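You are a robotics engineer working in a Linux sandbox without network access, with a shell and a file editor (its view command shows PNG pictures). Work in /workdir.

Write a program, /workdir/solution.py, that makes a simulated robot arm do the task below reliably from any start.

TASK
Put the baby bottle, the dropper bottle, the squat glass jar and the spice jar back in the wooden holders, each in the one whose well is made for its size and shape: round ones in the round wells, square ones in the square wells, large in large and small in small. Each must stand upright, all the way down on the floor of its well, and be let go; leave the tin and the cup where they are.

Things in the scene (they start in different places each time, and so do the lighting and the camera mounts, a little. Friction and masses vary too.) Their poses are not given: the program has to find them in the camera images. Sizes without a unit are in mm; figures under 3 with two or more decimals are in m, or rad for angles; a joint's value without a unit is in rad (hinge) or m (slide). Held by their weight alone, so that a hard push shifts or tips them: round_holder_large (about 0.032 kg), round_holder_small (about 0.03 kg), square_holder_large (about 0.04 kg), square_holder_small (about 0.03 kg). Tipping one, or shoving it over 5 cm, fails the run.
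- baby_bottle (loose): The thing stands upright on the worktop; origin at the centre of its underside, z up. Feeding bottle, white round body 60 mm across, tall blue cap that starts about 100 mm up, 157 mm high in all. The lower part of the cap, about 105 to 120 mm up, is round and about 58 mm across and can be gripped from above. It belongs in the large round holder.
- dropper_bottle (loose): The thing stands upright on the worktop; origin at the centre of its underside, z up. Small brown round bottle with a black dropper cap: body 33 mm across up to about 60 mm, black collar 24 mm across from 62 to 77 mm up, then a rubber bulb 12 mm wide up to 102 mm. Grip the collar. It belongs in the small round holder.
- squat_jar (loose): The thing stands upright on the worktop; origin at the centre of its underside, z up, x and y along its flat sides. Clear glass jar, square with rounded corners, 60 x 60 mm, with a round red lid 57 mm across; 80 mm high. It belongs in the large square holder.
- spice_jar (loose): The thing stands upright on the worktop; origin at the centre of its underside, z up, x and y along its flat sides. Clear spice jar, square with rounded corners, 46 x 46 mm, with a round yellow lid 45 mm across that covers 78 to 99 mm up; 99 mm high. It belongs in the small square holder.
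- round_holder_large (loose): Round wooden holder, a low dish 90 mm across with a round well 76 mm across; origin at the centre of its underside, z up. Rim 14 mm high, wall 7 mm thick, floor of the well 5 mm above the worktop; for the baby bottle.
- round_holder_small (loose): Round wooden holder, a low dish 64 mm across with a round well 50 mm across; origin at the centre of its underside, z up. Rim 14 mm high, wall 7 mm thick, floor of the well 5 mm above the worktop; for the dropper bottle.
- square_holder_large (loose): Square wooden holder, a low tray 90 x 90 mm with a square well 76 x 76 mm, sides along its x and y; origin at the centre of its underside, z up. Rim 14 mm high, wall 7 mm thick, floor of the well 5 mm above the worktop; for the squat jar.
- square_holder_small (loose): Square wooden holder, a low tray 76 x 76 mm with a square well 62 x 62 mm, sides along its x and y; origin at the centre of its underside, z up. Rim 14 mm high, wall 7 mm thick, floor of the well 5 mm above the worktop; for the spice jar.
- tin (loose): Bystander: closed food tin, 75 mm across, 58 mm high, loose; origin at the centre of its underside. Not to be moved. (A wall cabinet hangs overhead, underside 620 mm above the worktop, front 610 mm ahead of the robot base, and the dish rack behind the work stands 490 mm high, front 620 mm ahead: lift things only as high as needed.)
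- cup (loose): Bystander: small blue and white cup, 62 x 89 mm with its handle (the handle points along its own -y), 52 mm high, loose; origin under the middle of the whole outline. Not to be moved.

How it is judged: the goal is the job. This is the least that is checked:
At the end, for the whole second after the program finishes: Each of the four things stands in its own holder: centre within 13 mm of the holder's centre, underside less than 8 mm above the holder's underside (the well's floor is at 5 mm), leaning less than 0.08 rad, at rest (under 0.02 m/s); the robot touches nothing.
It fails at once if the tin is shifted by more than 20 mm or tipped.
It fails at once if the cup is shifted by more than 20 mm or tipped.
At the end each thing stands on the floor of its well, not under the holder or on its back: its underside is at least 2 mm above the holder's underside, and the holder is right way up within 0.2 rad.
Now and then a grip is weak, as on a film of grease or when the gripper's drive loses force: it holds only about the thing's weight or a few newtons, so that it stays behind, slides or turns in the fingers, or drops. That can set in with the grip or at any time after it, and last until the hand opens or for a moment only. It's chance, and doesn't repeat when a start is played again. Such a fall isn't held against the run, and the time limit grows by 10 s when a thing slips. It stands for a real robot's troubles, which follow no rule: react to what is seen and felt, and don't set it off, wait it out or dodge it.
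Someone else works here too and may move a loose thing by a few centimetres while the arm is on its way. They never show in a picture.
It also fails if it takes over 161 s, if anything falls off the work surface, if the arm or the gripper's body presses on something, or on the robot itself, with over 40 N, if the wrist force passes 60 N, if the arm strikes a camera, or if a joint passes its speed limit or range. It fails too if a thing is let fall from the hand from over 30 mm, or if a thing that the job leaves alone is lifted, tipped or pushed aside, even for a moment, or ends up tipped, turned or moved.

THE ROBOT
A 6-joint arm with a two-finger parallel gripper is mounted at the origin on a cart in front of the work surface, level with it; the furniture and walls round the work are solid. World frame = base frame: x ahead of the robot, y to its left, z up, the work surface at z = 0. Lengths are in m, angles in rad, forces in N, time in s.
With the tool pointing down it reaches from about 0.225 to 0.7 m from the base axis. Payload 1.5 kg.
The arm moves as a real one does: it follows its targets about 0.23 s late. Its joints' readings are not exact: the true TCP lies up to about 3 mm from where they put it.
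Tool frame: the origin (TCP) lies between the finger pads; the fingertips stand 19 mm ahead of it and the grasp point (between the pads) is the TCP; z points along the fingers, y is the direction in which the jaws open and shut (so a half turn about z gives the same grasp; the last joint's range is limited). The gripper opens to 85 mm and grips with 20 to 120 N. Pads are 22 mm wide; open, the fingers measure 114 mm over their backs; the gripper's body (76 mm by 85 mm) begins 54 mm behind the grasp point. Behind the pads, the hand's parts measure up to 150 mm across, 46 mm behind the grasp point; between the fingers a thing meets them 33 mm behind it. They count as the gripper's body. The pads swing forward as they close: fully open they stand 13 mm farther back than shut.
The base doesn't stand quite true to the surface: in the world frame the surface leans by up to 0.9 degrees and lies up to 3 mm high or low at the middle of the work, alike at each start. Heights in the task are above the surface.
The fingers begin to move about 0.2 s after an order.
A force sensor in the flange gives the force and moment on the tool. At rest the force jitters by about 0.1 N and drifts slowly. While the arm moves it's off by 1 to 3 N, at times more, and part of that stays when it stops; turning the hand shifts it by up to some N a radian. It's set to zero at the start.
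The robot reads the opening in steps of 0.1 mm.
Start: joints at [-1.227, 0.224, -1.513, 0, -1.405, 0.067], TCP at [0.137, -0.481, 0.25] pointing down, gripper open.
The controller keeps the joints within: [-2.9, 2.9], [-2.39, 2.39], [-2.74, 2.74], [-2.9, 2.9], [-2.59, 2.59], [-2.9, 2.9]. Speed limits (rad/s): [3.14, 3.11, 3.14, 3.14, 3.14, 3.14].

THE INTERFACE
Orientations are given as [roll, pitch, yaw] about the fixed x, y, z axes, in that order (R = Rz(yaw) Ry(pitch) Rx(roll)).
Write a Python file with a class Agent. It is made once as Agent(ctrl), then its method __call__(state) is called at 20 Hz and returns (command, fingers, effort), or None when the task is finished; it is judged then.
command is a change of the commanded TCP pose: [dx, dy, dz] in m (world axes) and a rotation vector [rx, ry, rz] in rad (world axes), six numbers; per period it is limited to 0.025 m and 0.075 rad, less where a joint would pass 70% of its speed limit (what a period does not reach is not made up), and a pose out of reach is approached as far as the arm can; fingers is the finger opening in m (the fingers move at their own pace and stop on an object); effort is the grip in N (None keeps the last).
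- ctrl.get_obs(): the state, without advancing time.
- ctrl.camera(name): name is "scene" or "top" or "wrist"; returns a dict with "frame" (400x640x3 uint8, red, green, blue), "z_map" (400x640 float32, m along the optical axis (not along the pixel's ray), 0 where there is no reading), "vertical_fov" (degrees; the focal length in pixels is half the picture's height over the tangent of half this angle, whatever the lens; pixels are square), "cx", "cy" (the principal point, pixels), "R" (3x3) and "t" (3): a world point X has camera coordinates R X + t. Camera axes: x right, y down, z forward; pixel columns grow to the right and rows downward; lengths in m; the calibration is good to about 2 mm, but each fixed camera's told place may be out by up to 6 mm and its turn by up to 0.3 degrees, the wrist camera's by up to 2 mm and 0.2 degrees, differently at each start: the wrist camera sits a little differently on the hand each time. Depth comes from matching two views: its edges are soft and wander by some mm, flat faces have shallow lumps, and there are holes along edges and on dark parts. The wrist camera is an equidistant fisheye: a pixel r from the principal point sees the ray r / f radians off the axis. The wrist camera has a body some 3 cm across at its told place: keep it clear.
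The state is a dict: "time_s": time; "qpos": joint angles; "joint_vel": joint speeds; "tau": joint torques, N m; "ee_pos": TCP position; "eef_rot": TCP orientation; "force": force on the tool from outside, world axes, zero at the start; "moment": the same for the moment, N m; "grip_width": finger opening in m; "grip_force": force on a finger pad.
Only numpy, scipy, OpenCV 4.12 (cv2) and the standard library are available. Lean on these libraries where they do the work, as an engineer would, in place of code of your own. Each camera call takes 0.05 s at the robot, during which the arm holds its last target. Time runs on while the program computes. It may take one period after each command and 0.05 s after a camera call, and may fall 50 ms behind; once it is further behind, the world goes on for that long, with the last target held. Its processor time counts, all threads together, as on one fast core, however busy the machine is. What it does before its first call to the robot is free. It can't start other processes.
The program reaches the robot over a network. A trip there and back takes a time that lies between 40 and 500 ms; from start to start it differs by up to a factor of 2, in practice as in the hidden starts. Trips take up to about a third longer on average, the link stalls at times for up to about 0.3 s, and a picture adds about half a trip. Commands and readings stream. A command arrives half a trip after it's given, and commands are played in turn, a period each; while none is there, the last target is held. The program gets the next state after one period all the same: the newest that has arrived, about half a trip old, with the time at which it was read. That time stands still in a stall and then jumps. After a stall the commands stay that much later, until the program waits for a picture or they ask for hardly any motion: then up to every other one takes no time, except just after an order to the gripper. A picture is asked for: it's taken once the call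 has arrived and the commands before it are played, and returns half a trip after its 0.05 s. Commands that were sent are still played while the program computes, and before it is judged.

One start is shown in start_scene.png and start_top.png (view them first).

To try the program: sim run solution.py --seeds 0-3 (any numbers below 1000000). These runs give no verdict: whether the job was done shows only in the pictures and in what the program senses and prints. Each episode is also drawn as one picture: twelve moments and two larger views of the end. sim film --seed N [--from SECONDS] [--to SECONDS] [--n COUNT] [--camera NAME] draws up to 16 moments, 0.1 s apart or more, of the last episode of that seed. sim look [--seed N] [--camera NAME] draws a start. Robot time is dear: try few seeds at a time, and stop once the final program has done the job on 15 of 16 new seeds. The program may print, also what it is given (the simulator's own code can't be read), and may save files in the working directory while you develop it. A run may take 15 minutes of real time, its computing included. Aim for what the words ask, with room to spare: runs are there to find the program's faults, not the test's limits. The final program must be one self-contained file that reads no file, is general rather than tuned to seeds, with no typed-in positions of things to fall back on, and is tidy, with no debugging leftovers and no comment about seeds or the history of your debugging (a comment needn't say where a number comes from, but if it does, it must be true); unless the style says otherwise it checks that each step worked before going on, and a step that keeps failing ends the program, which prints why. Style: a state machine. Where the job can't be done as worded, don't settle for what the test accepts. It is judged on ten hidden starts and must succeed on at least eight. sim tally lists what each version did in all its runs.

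View /workdir/start_scene.png

View /workdir/start_top.png

```bash
cd /workdir; ls -la; sim --help; nproc; python3 -c "import numpy,scipy,cv2;print(numpy.__version__,scipy.__version__,cv2.__version__)"; python3 -c "import matplotlib"
```

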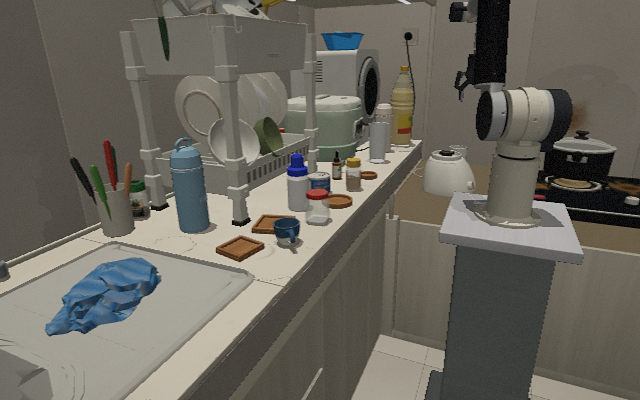

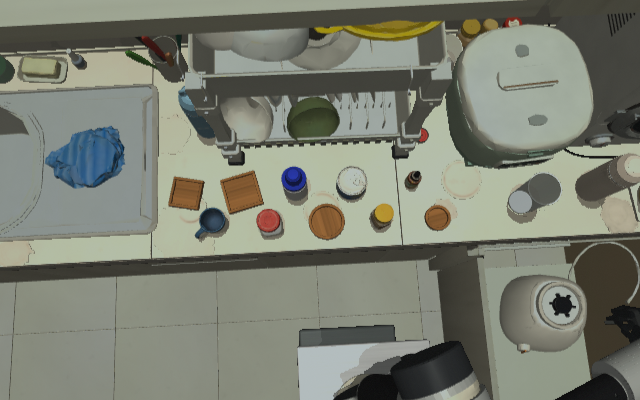

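```text
total 704
drwxr-xr-x  3 agent agent   4096 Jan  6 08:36 .
drwxr-xr-x 23 root  root    4096 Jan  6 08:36 ..
drwxr-xr-x  2 agent agent   4096 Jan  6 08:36 pics
-rw-r--r--  1 agent agent 424990 Jan  1  1970 start_scene.png
-rw-r--r--  1 agent agent 280289 Jan  1  1970 start_top.png
usage: sim [-h] {run,look,film,tally} ...

positional arguments:
  {run,look,film,tally}

options:
  -h, --help            show this help message and exit
4
2.3.5 1.16.1 4.12.0
Traceback (most recent call last):
  File "<string>", line 1, in <module>
    import matplotlib
ModuleNotFoundError: No module named 'matplotlib'
```

```bash
cd /workdir; for c in run look film tally; do sim $c --help; done; sim tally; ls pics; for s in 1 2 3 4 5 6; do sim look --seed $s --camera top; done; sim look --seed 1 --camera wrist
```

```text
usage: sim run [-h] [--seeds SEEDS] [--film] program

positional arguments:
  program

options:
  -h, --help     show this help message and exit
  --seeds SEEDS
  --film
usage: sim look [-h] [--seed SEED] [--camera CAMERA]

options:
  -h, --help       show this help message and exit
  --seed SEED
  --camera CAMERA
usage: sim film [-h] [--seed SEED] [--from START] [--to STOP] [--n N]
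                [--camera CAMERA]

options:
  -h, --help       show this help message and exit
  --seed SEED
  --from START
  --to STOP
  --n N
  --camera CAMERA
usage: sim tally [-h] [program]

positional arguments:
  program

options:
  -h, --help  show this help message and exit
no runs yet
picture: /workdir/pics/look_1.png
picture: /workdir/pics/look_2.png
picture: /workdir/pics/look_3.png
picture: /workdir/pics/look_4.png
picture: /workdir/pics/look_5.png
picture: /workdir/pics/look_6.png
picture: /workdir/pics/look_7.png
```

```bash
cd /workdir; python3 -c "
import cv2,numpy as np
im=[cv2.imread(f'pics/look_{i}.png') for i in range(1,8)]
print([i.shape for i in im])
cv2.imwrite('m.png',np.vstack([np.hstack(im[i:i+2]) for i in (0,2,4)]))"
```

View /workdir/m.png

View /workdir/pics/look_7.png

```text
[(400, 640, 3), (400, 640, 3), (400, 640, 3), (400, 640, 3), (400, 640, 3), (400, 640, 3), (400, 640, 3)]
```

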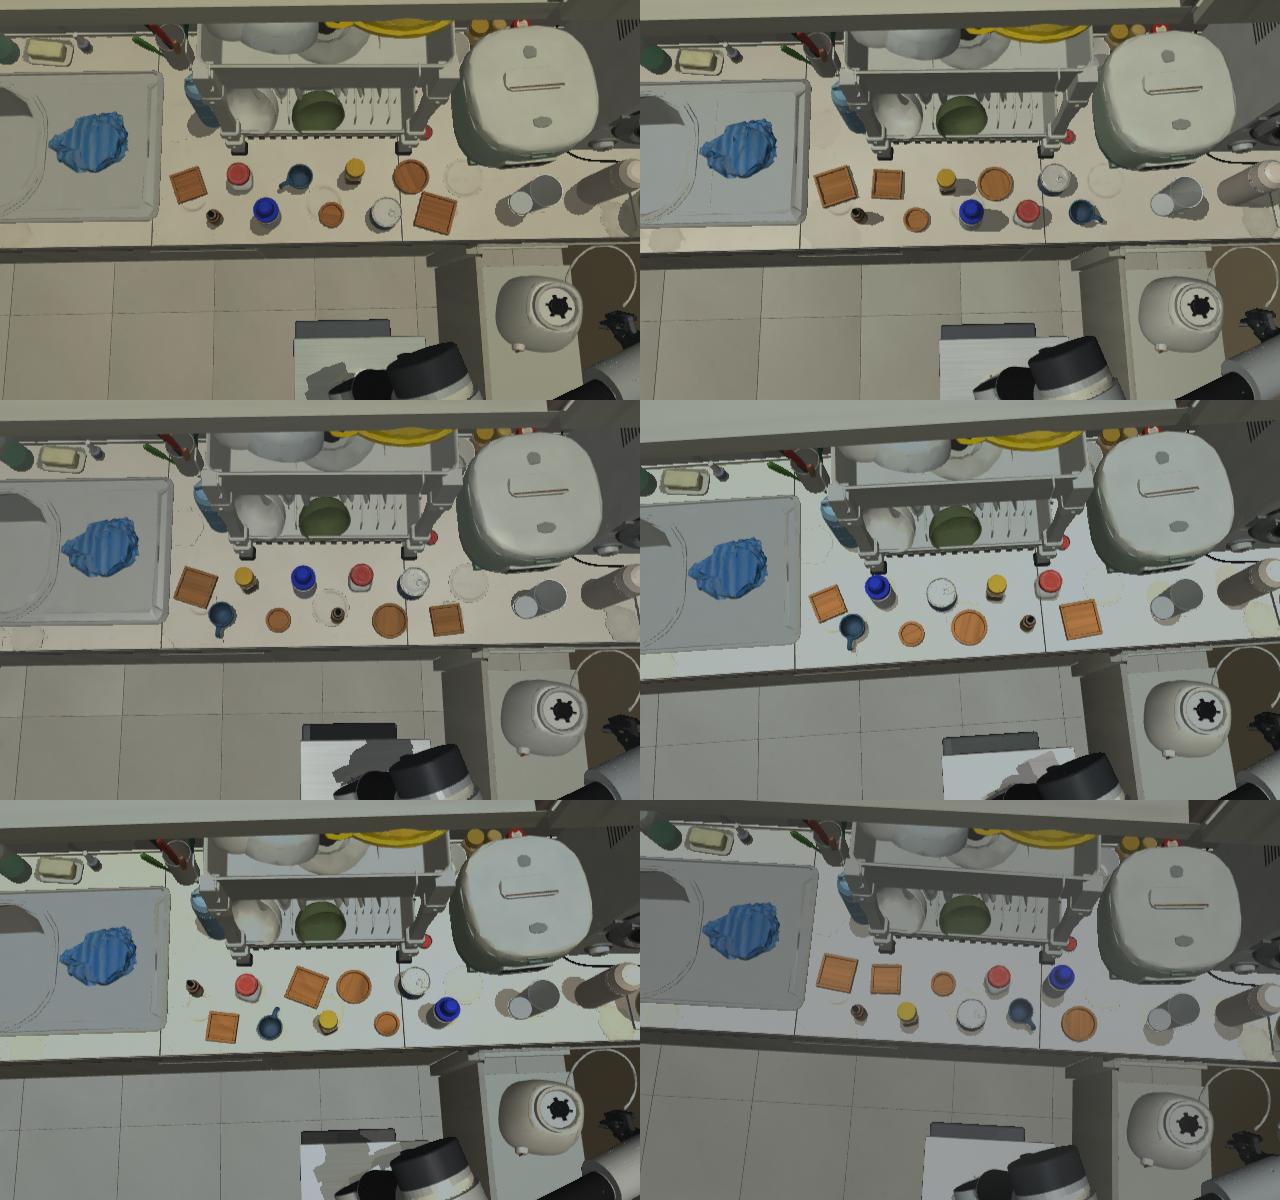

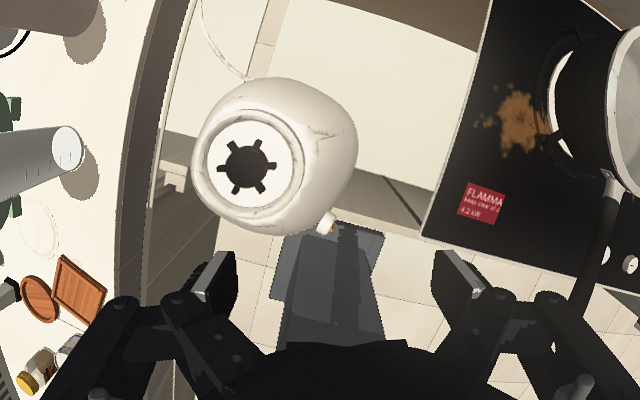

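```bash
cd /workdir; mkdir -p d; cat > probe0.py <<'E'
import numpy as np, pickle, time, os
class Agent:
    def __init__(s,ctrl): s.c=ctrl
    def __call__(s,st):
        d={n:s.c.camera(n) for n in ('top','scene','wrist')}; d['st']=st
        print(st)
        for n in ('top','scene','wrist'): print(n,{k:v for k,v in d[n].items() if k not in('frame','z_map')}, -d[n]['R'].T@d[n]['t'])
        pickle.dump(d,open('d/p0_%d.pkl'%len(os.listdir('d')),'wb'))
        return None
E
sim run probe0.py --seeds 1-3; ls d pics
```

```text
seed 1: ran (2.07 s)
  peaks (forces smoothed over 0.04 s; joint_speed as a share of its limit): {'wrist_N': 0.02, 'joint_speed': 0.0}
  printed:
    {'time_s': 0.0, 'qpos': array([-1.22741415e+00,  2.24363727e-01, -1.51387196e+00,  1.02401900e-04,
           -1.40459477e+00,  6.66032257e-02]), 'joint_vel': array([-3.69302762e-04,  6.26403242e-04, -2.11713129e-03,  3.41912532e-05,
            2.58571093e-03,  2.33894740e-03]), 'tau': array([ 3.04871989e-01, -1.82400581e+01,  1.26714683e+01, -5.62787873e-01,
           -1.04043324e-03,  1.63760532e-02]), 'ee_pos': array([ 0.13655269, -0.48073754,  0.24971425]), 'eef_rot': array([-3.14157429e+00,  1.24177356e-03, -1.29403436e+00]), 'force': array([0., 0., 0.]), 'moment': array([0.00581498, 0.00387643, 0.00219115]), 'grip_force': 0.0, 'grip_width': 0.085358}
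    top {'vertical_fov': 41.27287223049867, 'cx': 315.5176867886431, 'cy': 202.26311647828632, 'R': array([[-0.01889258, -0.99976921,  0.0102276 ],
           [-0.98466121,  0.01683051, -0.17366359],
           [ 0.17345137, -0.01335167, -0.98475193]]), 't': array([0.11512419, 0.4692449 , 1.26194009])} [0.24533701 0.124049   1.32301124]
    scene {'vertical_fov': 54.15657214203815, 'cx': 322.13443083853815, 'cy': 193.55732919474988, 'R': array([[-0.89621336, -0.44348778,  0.01096396],
           [-0.15721292,  0.29439592, -0.94266385],
           [ 0.41483215, -0.84655161, -0.33356357]]), 't': array([0.51748432, 0.07030696, 1.00481187])} [0.05800125 1.059425   0.39577078]
    wrist {'vertical_fov': 60.83087055951804, 'cx': 318.90279542694515, 'cy': 198.49814945345997, 'R': array([[-9.61930808e-01, -2.73293091e-01,  7.90351985e-05],
           [-2.63696966e-01,  9.28230470e-01,  2.62396847e-01],
           [-7.17846083e-02,  2.52386770e-01, -9.64960045e-01]]), 't': array([0.00896841, 0.44888727, 0.50947412])} [ 0.16356961 -0.54280436  0.37383485]
seed 2: ran (1.99 s)
  peaks (forces smoothed over 0.04 s; joint_speed as a share of its limit): {'wrist_N': 0.02, 'joint_speed': 0.0}
  printed:
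    {'time_s': 0.0, 'qpos': array([-1.22740527e+00,  2.24363952e-01, -1.51386771e+00,  1.08350760e-04,
           -1.40460194e+00,  6.66085160e-02]), 'joint_vel': array([-0.00071764, -0.0011176 ,  0.00204449,  0.00115828,  0.00123222,
           -0.00215228]), 'tau': array([ 3.01126529e-01, -1.82555394e+01,  1.26620895e+01, -5.65746200e-01,
           -1.88543509e-02, -1.26300511e-02]), 'ee_pos': array([ 0.13655835, -0.48073519,  0.24971565]), 'eef_rot': array([-3.14156865e+00,  1.24531608e-03, -1.29403176e+00]), 'force': array([0., 0., 0.]), 'moment': array([-8.92665110e-05,  8.44789272e-04,  6.37050058e-04]), 'grip_force': 0.0, 'grip_width': 0.085358}
    top {'vertical_fov': 41.27287223049867, 'cx': 315.5176867886431, 'cy': 202.26311647828632, 'R': array([[-2.45696168e-02, -9.99697815e-01, -7.82905828e-04],
           [-9.81006452e-01,  2.42609556e-02, -1.92451935e-01],
           [ 1.92412773e-01, -3.96043462e-03, -9.81306089e-01]]), 't': array([0.12344495, 0.48499003, 1.2826622 ])} [0.23201075 0.11672123 1.35211814]
    scene {'vertical_fov': 54.15657214203815, 'cx': 322.13443083853815, 'cy': 193.55732919474988, 'R': array([[-0.90069464, -0.43406868,  0.01826335],
           [-0.16186165,  0.29625903, -0.94129241],
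           [ 0.40317487, -0.85077316, -0.33709799]]), 't': array([0.47797797, 0.07619028, 1.00600095])} [0.03725017 1.04078181 0.40210875]
    wrist {'vertical_fov': 60.83087055951804, 'cx': 318.90279542694515, 'cy': 198.49814945345997, 'R': array([[-9.61930776e-01, -2.73293204e-01,  7.90239760e-05],
           [-2.63697094e-01,  9.28230495e-01,  2.62396629e-01],
           [-7.17845680e-02,  2.52386555e-01, -9.64960104e-01]]), 't': array([0.00896892, 0.44888618, 0.50947461])} [ 0.16356987 -0.54280324  0.37383575]
seed 3: ran (1.92 s)
  peaks (forces smoothed over 0.04 s; joint_speed as a share of its limit): {'wrist_N': 0.02, 'joint_speed': 0.0}
  printed:
    {'time_s': 0.0, 'qpos': array([-1.22741167e+00,  2.24362766e-01, -1.51387430e+00,  1.07601378e-04,
           -1.40458589e+00,  6.65997511e-02]), 'joint_vel': array([-0.00117765,  0.00152965,  0.00057387,  0.00171432, -0.00101215,
           -0.00149631]), 'tau': array([ 2.86427065e-01, -1.82815494e+01,  1.26581328e+01, -5.46042488e-01,
           -1.05666626e-02, -2.49758790e-03]), 'ee_pos': array([ 0.13655585, -0.48073829,  0.2497135 ]), 'eef_rot': array([-3.14156867e+00,  1.23464064e-03, -1.29402927e+00]), 'force': array([0., 0., 0.]), 'moment': array([-0.00457781,  0.00071701,  0.00348978]), 'grip_force': 0.0, 'grip_width': 0.085358}
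    top {'vertical_fov': 41.27287223049867, 'cx': 315.5176867886431, 'cy': 202.26311647828632, 'R': array([[-0.01229454, -0.99992299,  0.00169077],
           [-0.98353508,  0.01178812, -0.18033244],
           [ 0.18029862, -0.00388003, -0.98360427]]), 't': array([0.11701284, 0.48462535, 1.28062817])} [0.24718916 0.11625989 1.34682716]
    scene {'vertical_fov': 54.15657214203815, 'cx': 322.13443083853815, 'cy': 193.55732919474988, 'R': array([[-0.89673072, -0.44106039,  0.03660256],
           [-0.1754585 ,  0.27836261, -0.94431381],
           [ 0.40631063, -0.85321743, -0.3270041 ]]), 't': array([0.49136496, 0.09879236, 1.01177568])} [0.04686079 1.05248617 0.40616057]
    wrist {'vertical_fov': 60.83087055951804, 'cx': 318.90279542694515, 'cy': 198.49814945345997, 'R': array([[-9.61930781e-01, -2.73293186e-01,  7.89112320e-05],
           [-2.63697110e-01,  9.28230511e-01,  2.62396556e-01],
           [-7.17844386e-02,  2.52386516e-01, -9.64960124e-01]]), 't': array([0.00896967, 0.44888697, 0.50947347])} [ 0.16357066 -0.54280347  0.37383448]
3 run
d:
p0_0.pkl
p0_1.pkl
p0_2.pkl

pics:
look_1.png
look_2.png
look_3.png
look_4.png
look_5.png
look_6.png
look_7.png
```

```bash
cd /workdir; cat > u.py <<'E'
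import numpy as np,cv2,pickle
def rays(c,fish):
    h,w=c['z_map'].shape; f=h/2/np.tan(np.radians(c['vertical_fov'])/2)
    u,v=np.meshgrid((np.arange(w)-c['cx'])/f,(np.arange(h)-c['cy'])/f)
    if fish:
        r=np.hypot(u,v)+1e-9; k=np.tan(r)/r; u,v=u*k,v*k
    return np.dstack([u,v,np.ones_like(u)])
def cloud(c,fish=False):
    P=rays(c,fish)*c['z_map'][...,None]
    return (P-c['t'])@c['R']
def cm(z,a,b,valid):
    o=cv2.applyColorMap(np.clip((z-a)/(b-a)*255,0,255).astype(np.uint8),cv2.COLORMAP_TURBO); o[~valid]=0; return o
E
python3 -c "
from u import *
from scipy.spatial.transform import Rotation as Ro
d=pickle.load(open('d/p0_0.pkl','rb'))
c=d['top'];P=cloud(c);v=c['z_map']>0
s=np.s_[120:270,140:640]
r=lambda a:cv2.resize(a[s],None,fx=3,fy=3,interpolation=0)
cv2.imwrite('m.png',np.vstack([r(c['frame'][...,::-1]),r(cm(P[...,2],-.01,.17,v)),r(cm(P[...,2],-.015,.025,v))]))
for px in [(187,185),(213,216),(238,174),(265,210),(300,177),(331,214),(355,168),(386,213),(411,177),(436,213),(520,203),(300,243),(300,137),(240,148),(410,148),(500,160),(620,185),(190,100),(160,150),(250,78),(203,70),(445,70)]: print(px,P[px[1],px[0]].round(3))
st=d['st'];Rt=Ro.from_euler('xyz',st['eef_rot']).as_matrix();w=d['wrist']
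print(Rt.T@(-w['R'].T@w['t']-st['ee_pos']), (w['R']@Rt).round(3))
c=d['scene'];P2=cloud(c);
c=d['wrist'];P3=cloud(c,1)
cv2.imwrite('m2.png',np.vstack([np.hstack([cm(P[...,2],-.05,.6,v),cm(P2[...,2],-.05,.6,d['scene']['z_map']>0)]),np.hstack([cm(P3[...,2],-.05,.3,c['z_map']>0),c['frame'][...,::-1]])]))
"
```

View /workdir/m.png

View /workdir/m2.png

```text
(187, 185) [ 0.544  0.444 -0.002]
(213, 216) [0.458 0.37  0.023]
(238, 174) [0.549 0.298 0.094]
(265, 210) [0.475 0.241 0.002]
(300, 177) [0.524 0.146 0.16 ]
(331, 214) [0.454 0.073 0.055]
(355, 168) [0.572 0.011 0.049]
(386, 213) [ 0.462 -0.069  0.009]
(411, 177) [ 0.543 -0.126  0.063]
(436, 213) [ 0.46  -0.195  0.014]
(520, 203) [ 0.475 -0.393  0.06 ]
(300, 243) [ 0.389  0.152 -0.   ]
(300, 137) [0.633 0.147 0.117]
(240, 148) [0.611 0.293 0.104]
(410, 148) [ 0.608 -0.121  0.097]
(500, 160) [ 0.553 -0.308  0.181]
(620, 185) [ 0.49  -0.567  0.191]
(190, 100) [0.775 0.442 0.002]
(160, 150) [ 0.64   0.519 -0.005]
(250, 78) [0.63  0.225 0.472]
(203, 70) [0.247 0.116 1.347]
(445, 70) [ 0.637 -0.115  0.481]
[ 0.06693164 -0.00903058 -0.12420349] [[ 0.     1.    -0.   ]
 [-0.965  0.    -0.261]
 [-0.261  0.     0.965]]
```

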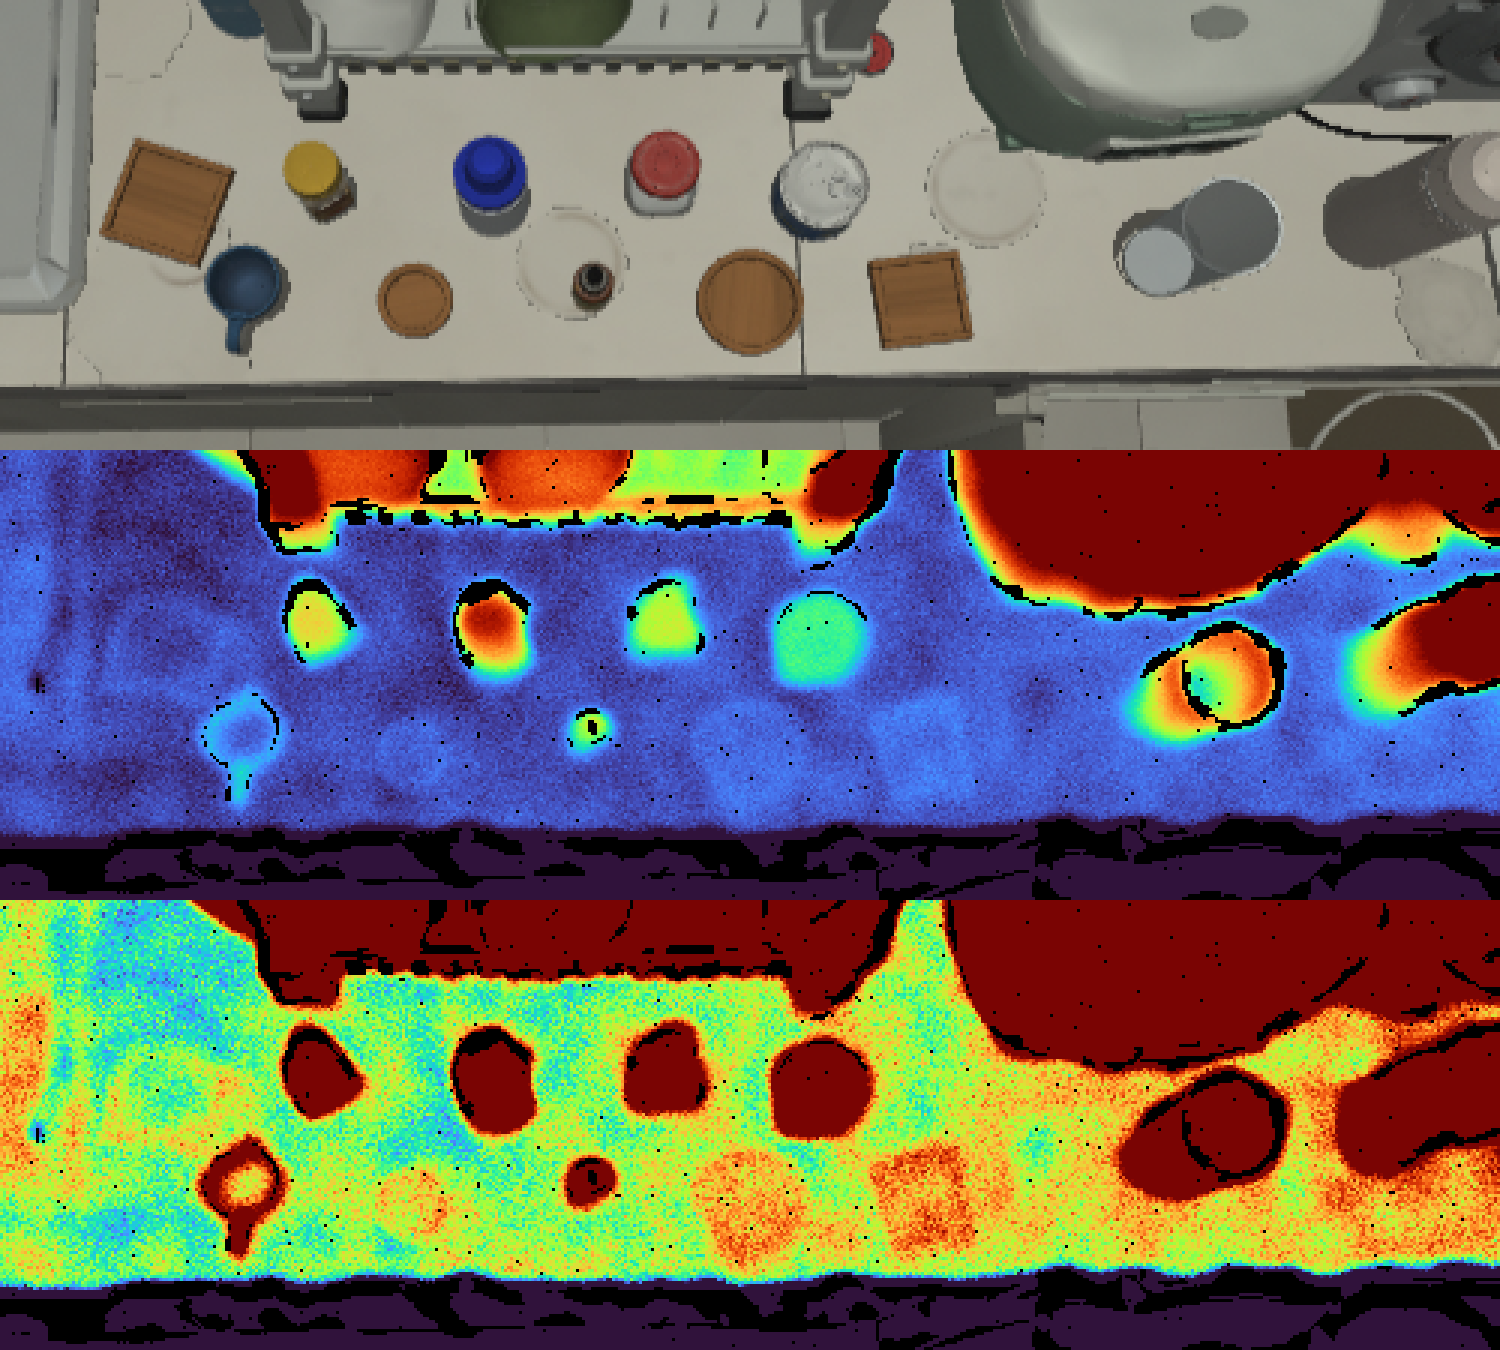

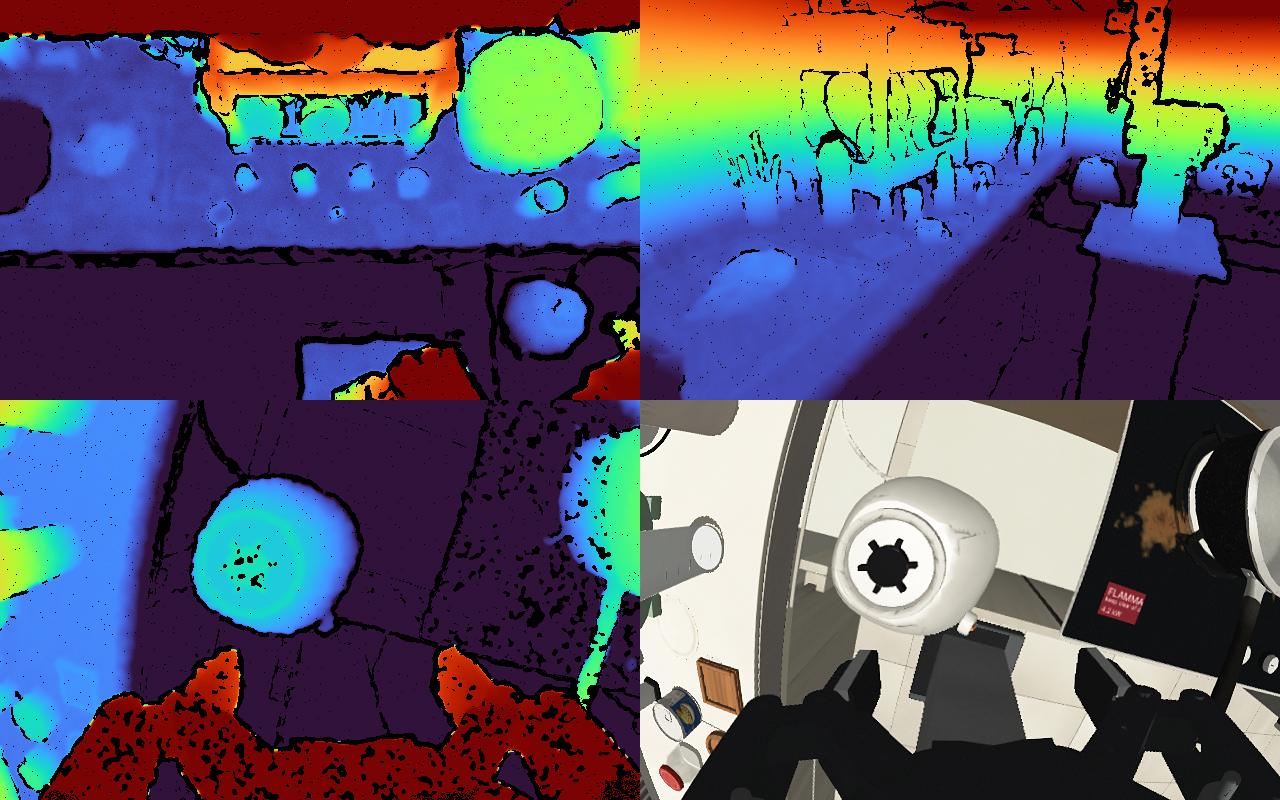

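```bash
cd /workdir; python3 -c "
from u import *
d=pickle.load(open('d/p0_0.pkl','rb'))
pts=[];col=[]
for n,f in (('top',0),('scene',0),('wrist',1)):
    c=d[n];P=cloud(c,f);z=c['z_map']
    g=cv2.morphologyEx(z,cv2.MORPH_GRADIENT,np.ones((3,3)))
    v=(z>0)&(g<0.04);pts.append(P[v]);col.append(c['frame'][v][:,::-1])
P=np.vstack(pts);C=np.vstack(col)
o=np.argsort(P[:,2]);P=P[o];C=C[o]
m=(P[:,2]<.6)&(P[:,2]>-.02)&(abs(P[:,1])<.75)&(P[:,0]>-.1)&(P[:,0]<.8)
im=np.zeros((900,1500,3),np.uint8)
cc=cm(P[:,2][:,None],0,.55,np.ones((len(P),1),bool))[:,0]
for p,k in zip(P[m],cc[m]): cv2.circle(im,(int((.75-p[1])*1000),int((.8-p[0])*1000)),1,tuple(map(int,k)),-1)
for x in np.arange(0,.8,.1): cv2.line(im,(0,int((.8-x)*1000)),(1500,int((.8-x)*1000)),(255,255,255));cv2.putText(im,'%.1f'%x,(0,int((.8-x)*1000)),0,.5,(255,255,255))
for y in np.arange(-.7,.75,.1): cv2.line(im,(int((.75-y)*1000),0),(int((.75-y)*1000),900),(155,155,155));cv2.putText(im,'%.1f'%y,(int((.75-y)*1000),890),0,.5,(255,255,255))
cv2.imwrite('m.png',im)
im=np.zeros((900,1100,3),np.uint8)
m=(P[:,1]>-.2)&(P[:,1]<.5)&(P[:,0]>.3)
for p,k in zip(P[m],C[m]): cv2.circle(im,(int((p[0]-.3)*1200),int((.72-p[2])*1200)),1,tuple(map(int,k)),-1)
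for x in (.5,.6,.62): cv2.line(im,(int((x-.3)*1200),0),(int((x-.3)*1200),900),(0,0,255))
im[:, 600:]=cv2.resize(d['scene']['frame'][0:270,440:590,::-1],(500,900),interpolation=2)
cv2.imwrite('m2.png',im)
"
```

View /workdir/m.png

View /workdir/m2.png

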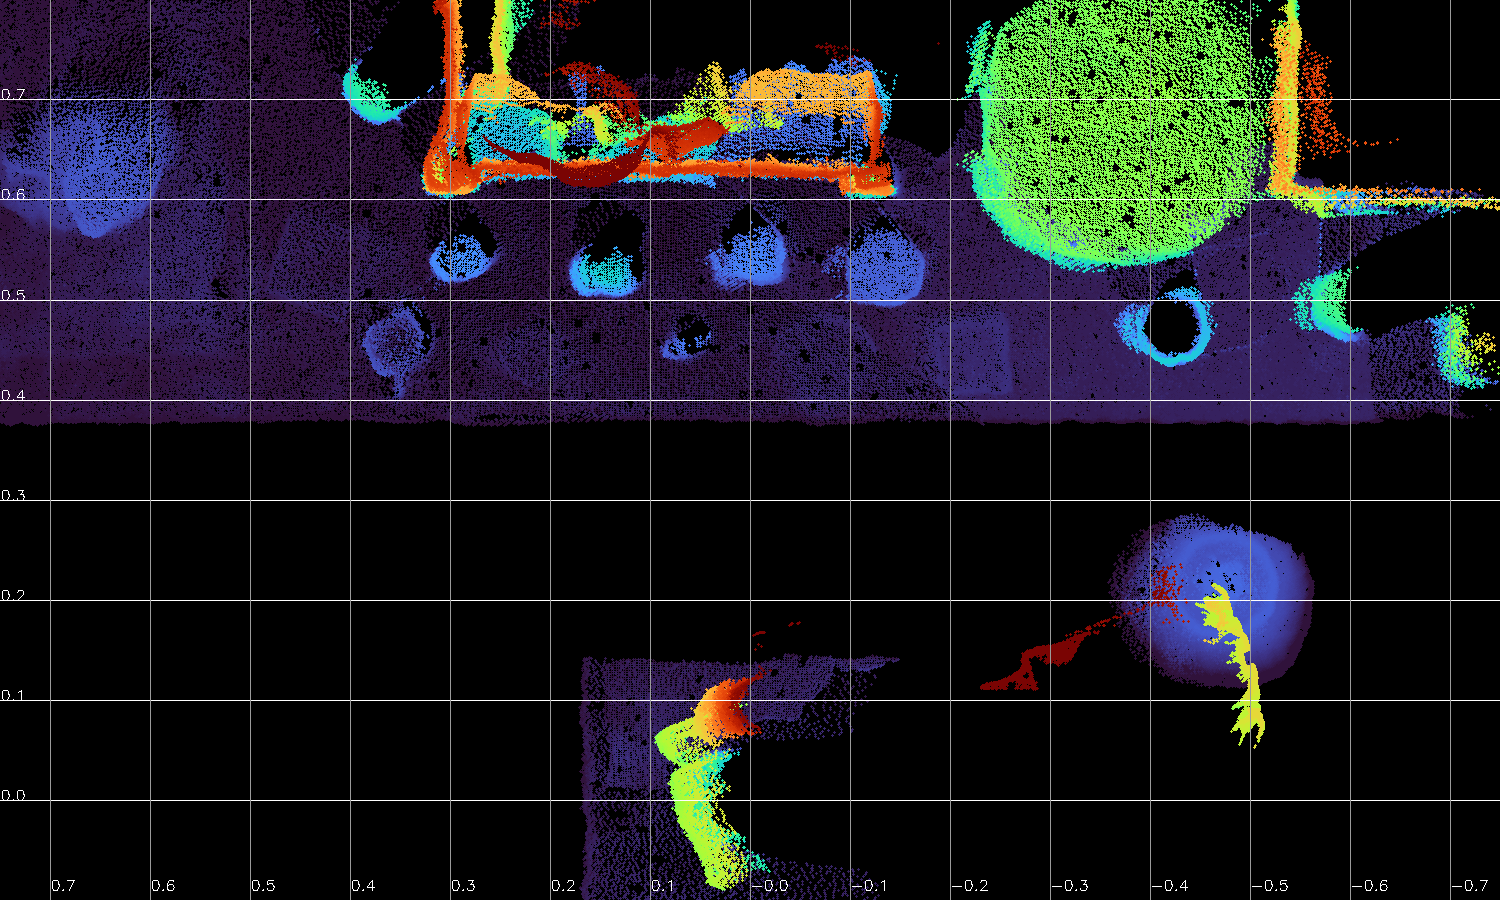

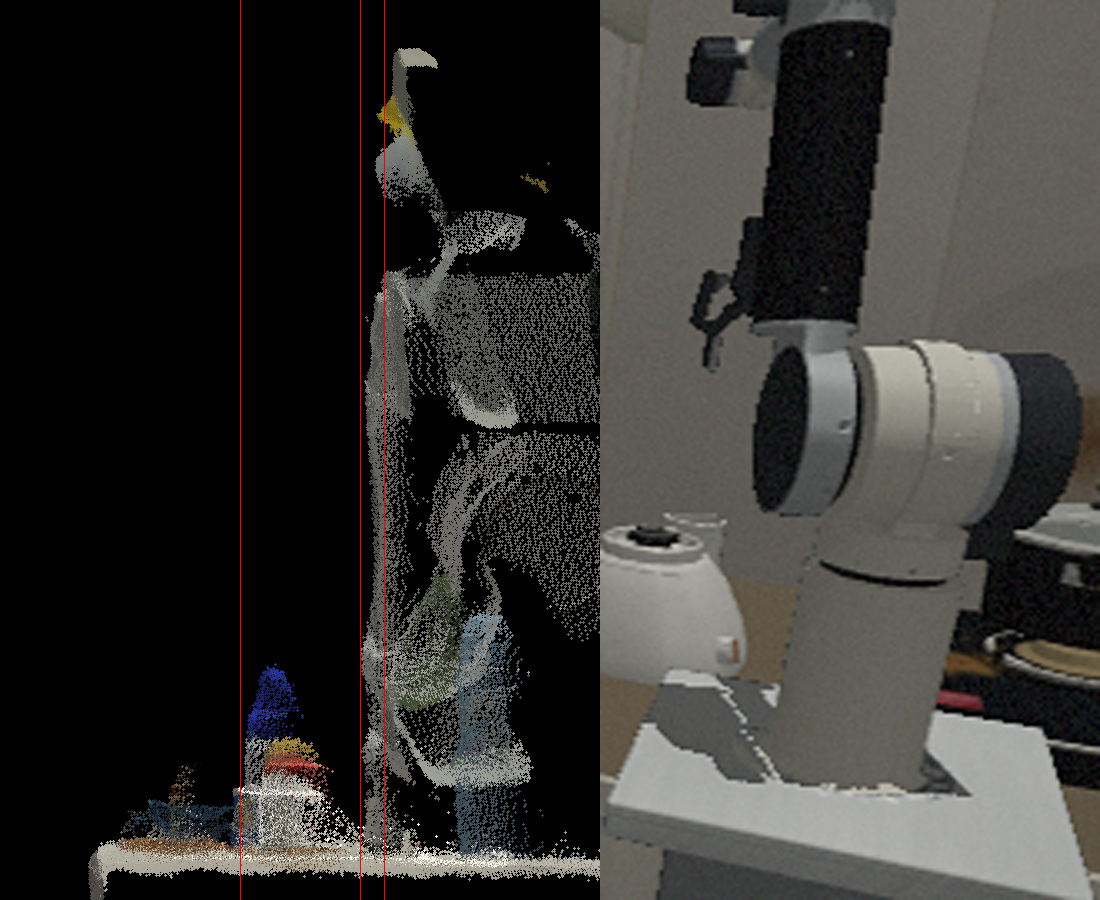

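```bash
cd /workdir; cat > probe1.py <<'E'
import numpy as np, pickle, time, os
from scipy.spatial.transform import Rotation as Ro
def rot(yaw,tilt=0,az=0):
    return Ro.from_rotvec(-tilt*np.array([-np.sin(az),np.cos(az),0]))*Ro.from_euler('xyz',[np.pi,0,yaw])
class Agent:
    def __init__(s,ctrl): s.c=ctrl; s.g=s.run(); s.log=[]; s.pics=[]; s.w=.085
    def __call__(s,st):
        s.st=st; s.log.append(st)
        return next(s.g,None)
    def move(s,p,yaw,tilt=0):
        p=np.array(p,float); a=s.x.copy(); b=np.r_[p,yaw,tilt]
        n=int(max(np.linalg.norm(b[:3]-a[:3])/.25,abs(b[3]-a[3])/.8,.5)*20*1.5)+1
        for i in range(1,n+1):
            u=i/n; x=a+(b-a)*(3*u*u-2*u**3)
            yield np.r_[x[:3]-s.x[:3],(rot(*x[3:])*rot(*s.x[3:]).inv()).as_rotvec()],s.w,None
            s.x=x
    def wait(s,n):
        for i in range(n): yield np.zeros(6),s.w,None
    def pic(s,*names):
        yield from s.wait(12)
        d={n:s.c.camera(n) for n in names}; yield from s.wait(1); d['st']=s.st; d['cmd']=s.x.copy(); s.pics.append(d)
        print(round(s.st['time_s'],2),s.x.round(3),s.st['ee_pos'].round(4),s.st['qpos'].round(2),s.st['force'].round(1))
    def run(s):
        s.x=np.r_[s.st['ee_pos'],s.st['eef_rot'][2],0]
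        yield from s.pic('top','wrist')
        yield from s.move([.33,-.25,.28],-2.6)
        yield from s.move([.45,-.15,.24],-2.9)
        yield from s.pic('wrist','scene','top')
        for y,yaw,t in ((0,-2.7,0),(.15,-2.4,0),(.3,-2.1,.15)):
            yield from s.move([.5,y,.22],yaw,t)
            yield from s.pic('wrist','scene','top')
        yield from s.move([.54,.44,.22],-1.9,.2)
        yield from s.pic('wrist','scene')
        for s.w in (.06,.03,0):
            yield from s.wait(15)
            yield from s.pic('wrist')
        s.w=.085
        yield from s.move([.45,.3,.3],-1.0,-.1)
        yield from s.move([.5,.2,.22],0,.35)
        yield from s.pic('wrist','scene')
        pickle.dump((s.log,s.pics),open('d/p1_%d.pkl'%os.getpid(),'wb'))
E
sim run probe1.py --seeds 3; ls d pics
```

```text
seed 3: ran (25.42 s)
  peaks (forces smoothed over 0.04 s; joint_speed as a share of its limit): {'wrist_N': 0.7, 'joint_speed': 0.37}; upsets: ['baby_bottle was moved 25 mm at 6.7 s']
  printed:
    1.04 [ 0.137 -0.481  0.25  -1.294  0.   ] [ 0.1365 -0.4807  0.2497] [-1.23  0.22 -1.51  0.   -1.4   0.07] [ 0.   0.1 -0. ]
    5.75 [ 0.45 -0.15  0.24 -2.9   0.  ] [ 0.45   -0.1502  0.2406] [-0.25  0.16 -1.61  0.   -1.37  2.65] [ 0.5 -2.5 -1.1]
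    8.04 [ 0.5   0.    0.22 -2.7   0.  ] [ 5.001e-01 -2.000e-04  2.206e-01] [ 0.07  0.24 -1.56  0.   -1.34  2.77] [ 0.2 -2.8 -0.9]
    10.28 [ 0.5   0.15  0.22 -2.4   0.  ] [0.5001 0.1498 0.2206] [ 0.35  0.3  -1.49  0.   -1.35  2.75] [ 0.3 -2.2 -0.4]
    12.53 [ 0.5   0.3   0.22 -2.1   0.15] [0.5001 0.2997 0.2206] [ 0.64  0.37 -1.42 -0.09 -1.23  2.77] [ 0.2 -1.7 -1. ]
    14.48 [ 0.54  0.44  0.22 -1.9   0.2 ] [0.5401 0.4397 0.2206] [ 0.79  0.69 -0.97 -0.15 -1.34  2.71] [ 0.2 -1.  -0.7]
    16.12 [ 0.54  0.44  0.22 -1.9   0.2 ] [0.5401 0.4398 0.2206] [ 0.79  0.69 -0.97 -0.15 -1.34  2.71] [ 0.2 -1.1 -0.6]
    17.75 [ 0.54  0.44  0.22 -1.9   0.2 ] [0.5401 0.4398 0.2206] [ 0.79  0.69 -0.97 -0.15 -1.34  2.71] [-0.2 -1.  -0.6]
    19.37 [ 0.54  0.44  0.22 -1.9   0.2 ] [0.5401 0.4398 0.2206] [ 0.79  0.69 -0.97 -0.15 -1.34  2.71] [ 0.  -1.  -0.5]
    24.02 [0.5  0.2  0.22 0.   0.35] [0.5    0.1998 0.2206] [ 0.53  0.11 -1.78 -0.22 -0.96  0.63] [-2.   0.3 -1.1]
seed 3 drawn, picture: /workdir/pics/film_4_3.png
1 run
d:
p0_0.pkl
p0_1.pkl
p0_2.pkl
p1_1083.pkl

pics:
film_4_3.png
look_1.png
look_2.png
look_3.png
look_4.png
look_5.png
look_6.png
look_7.png
```

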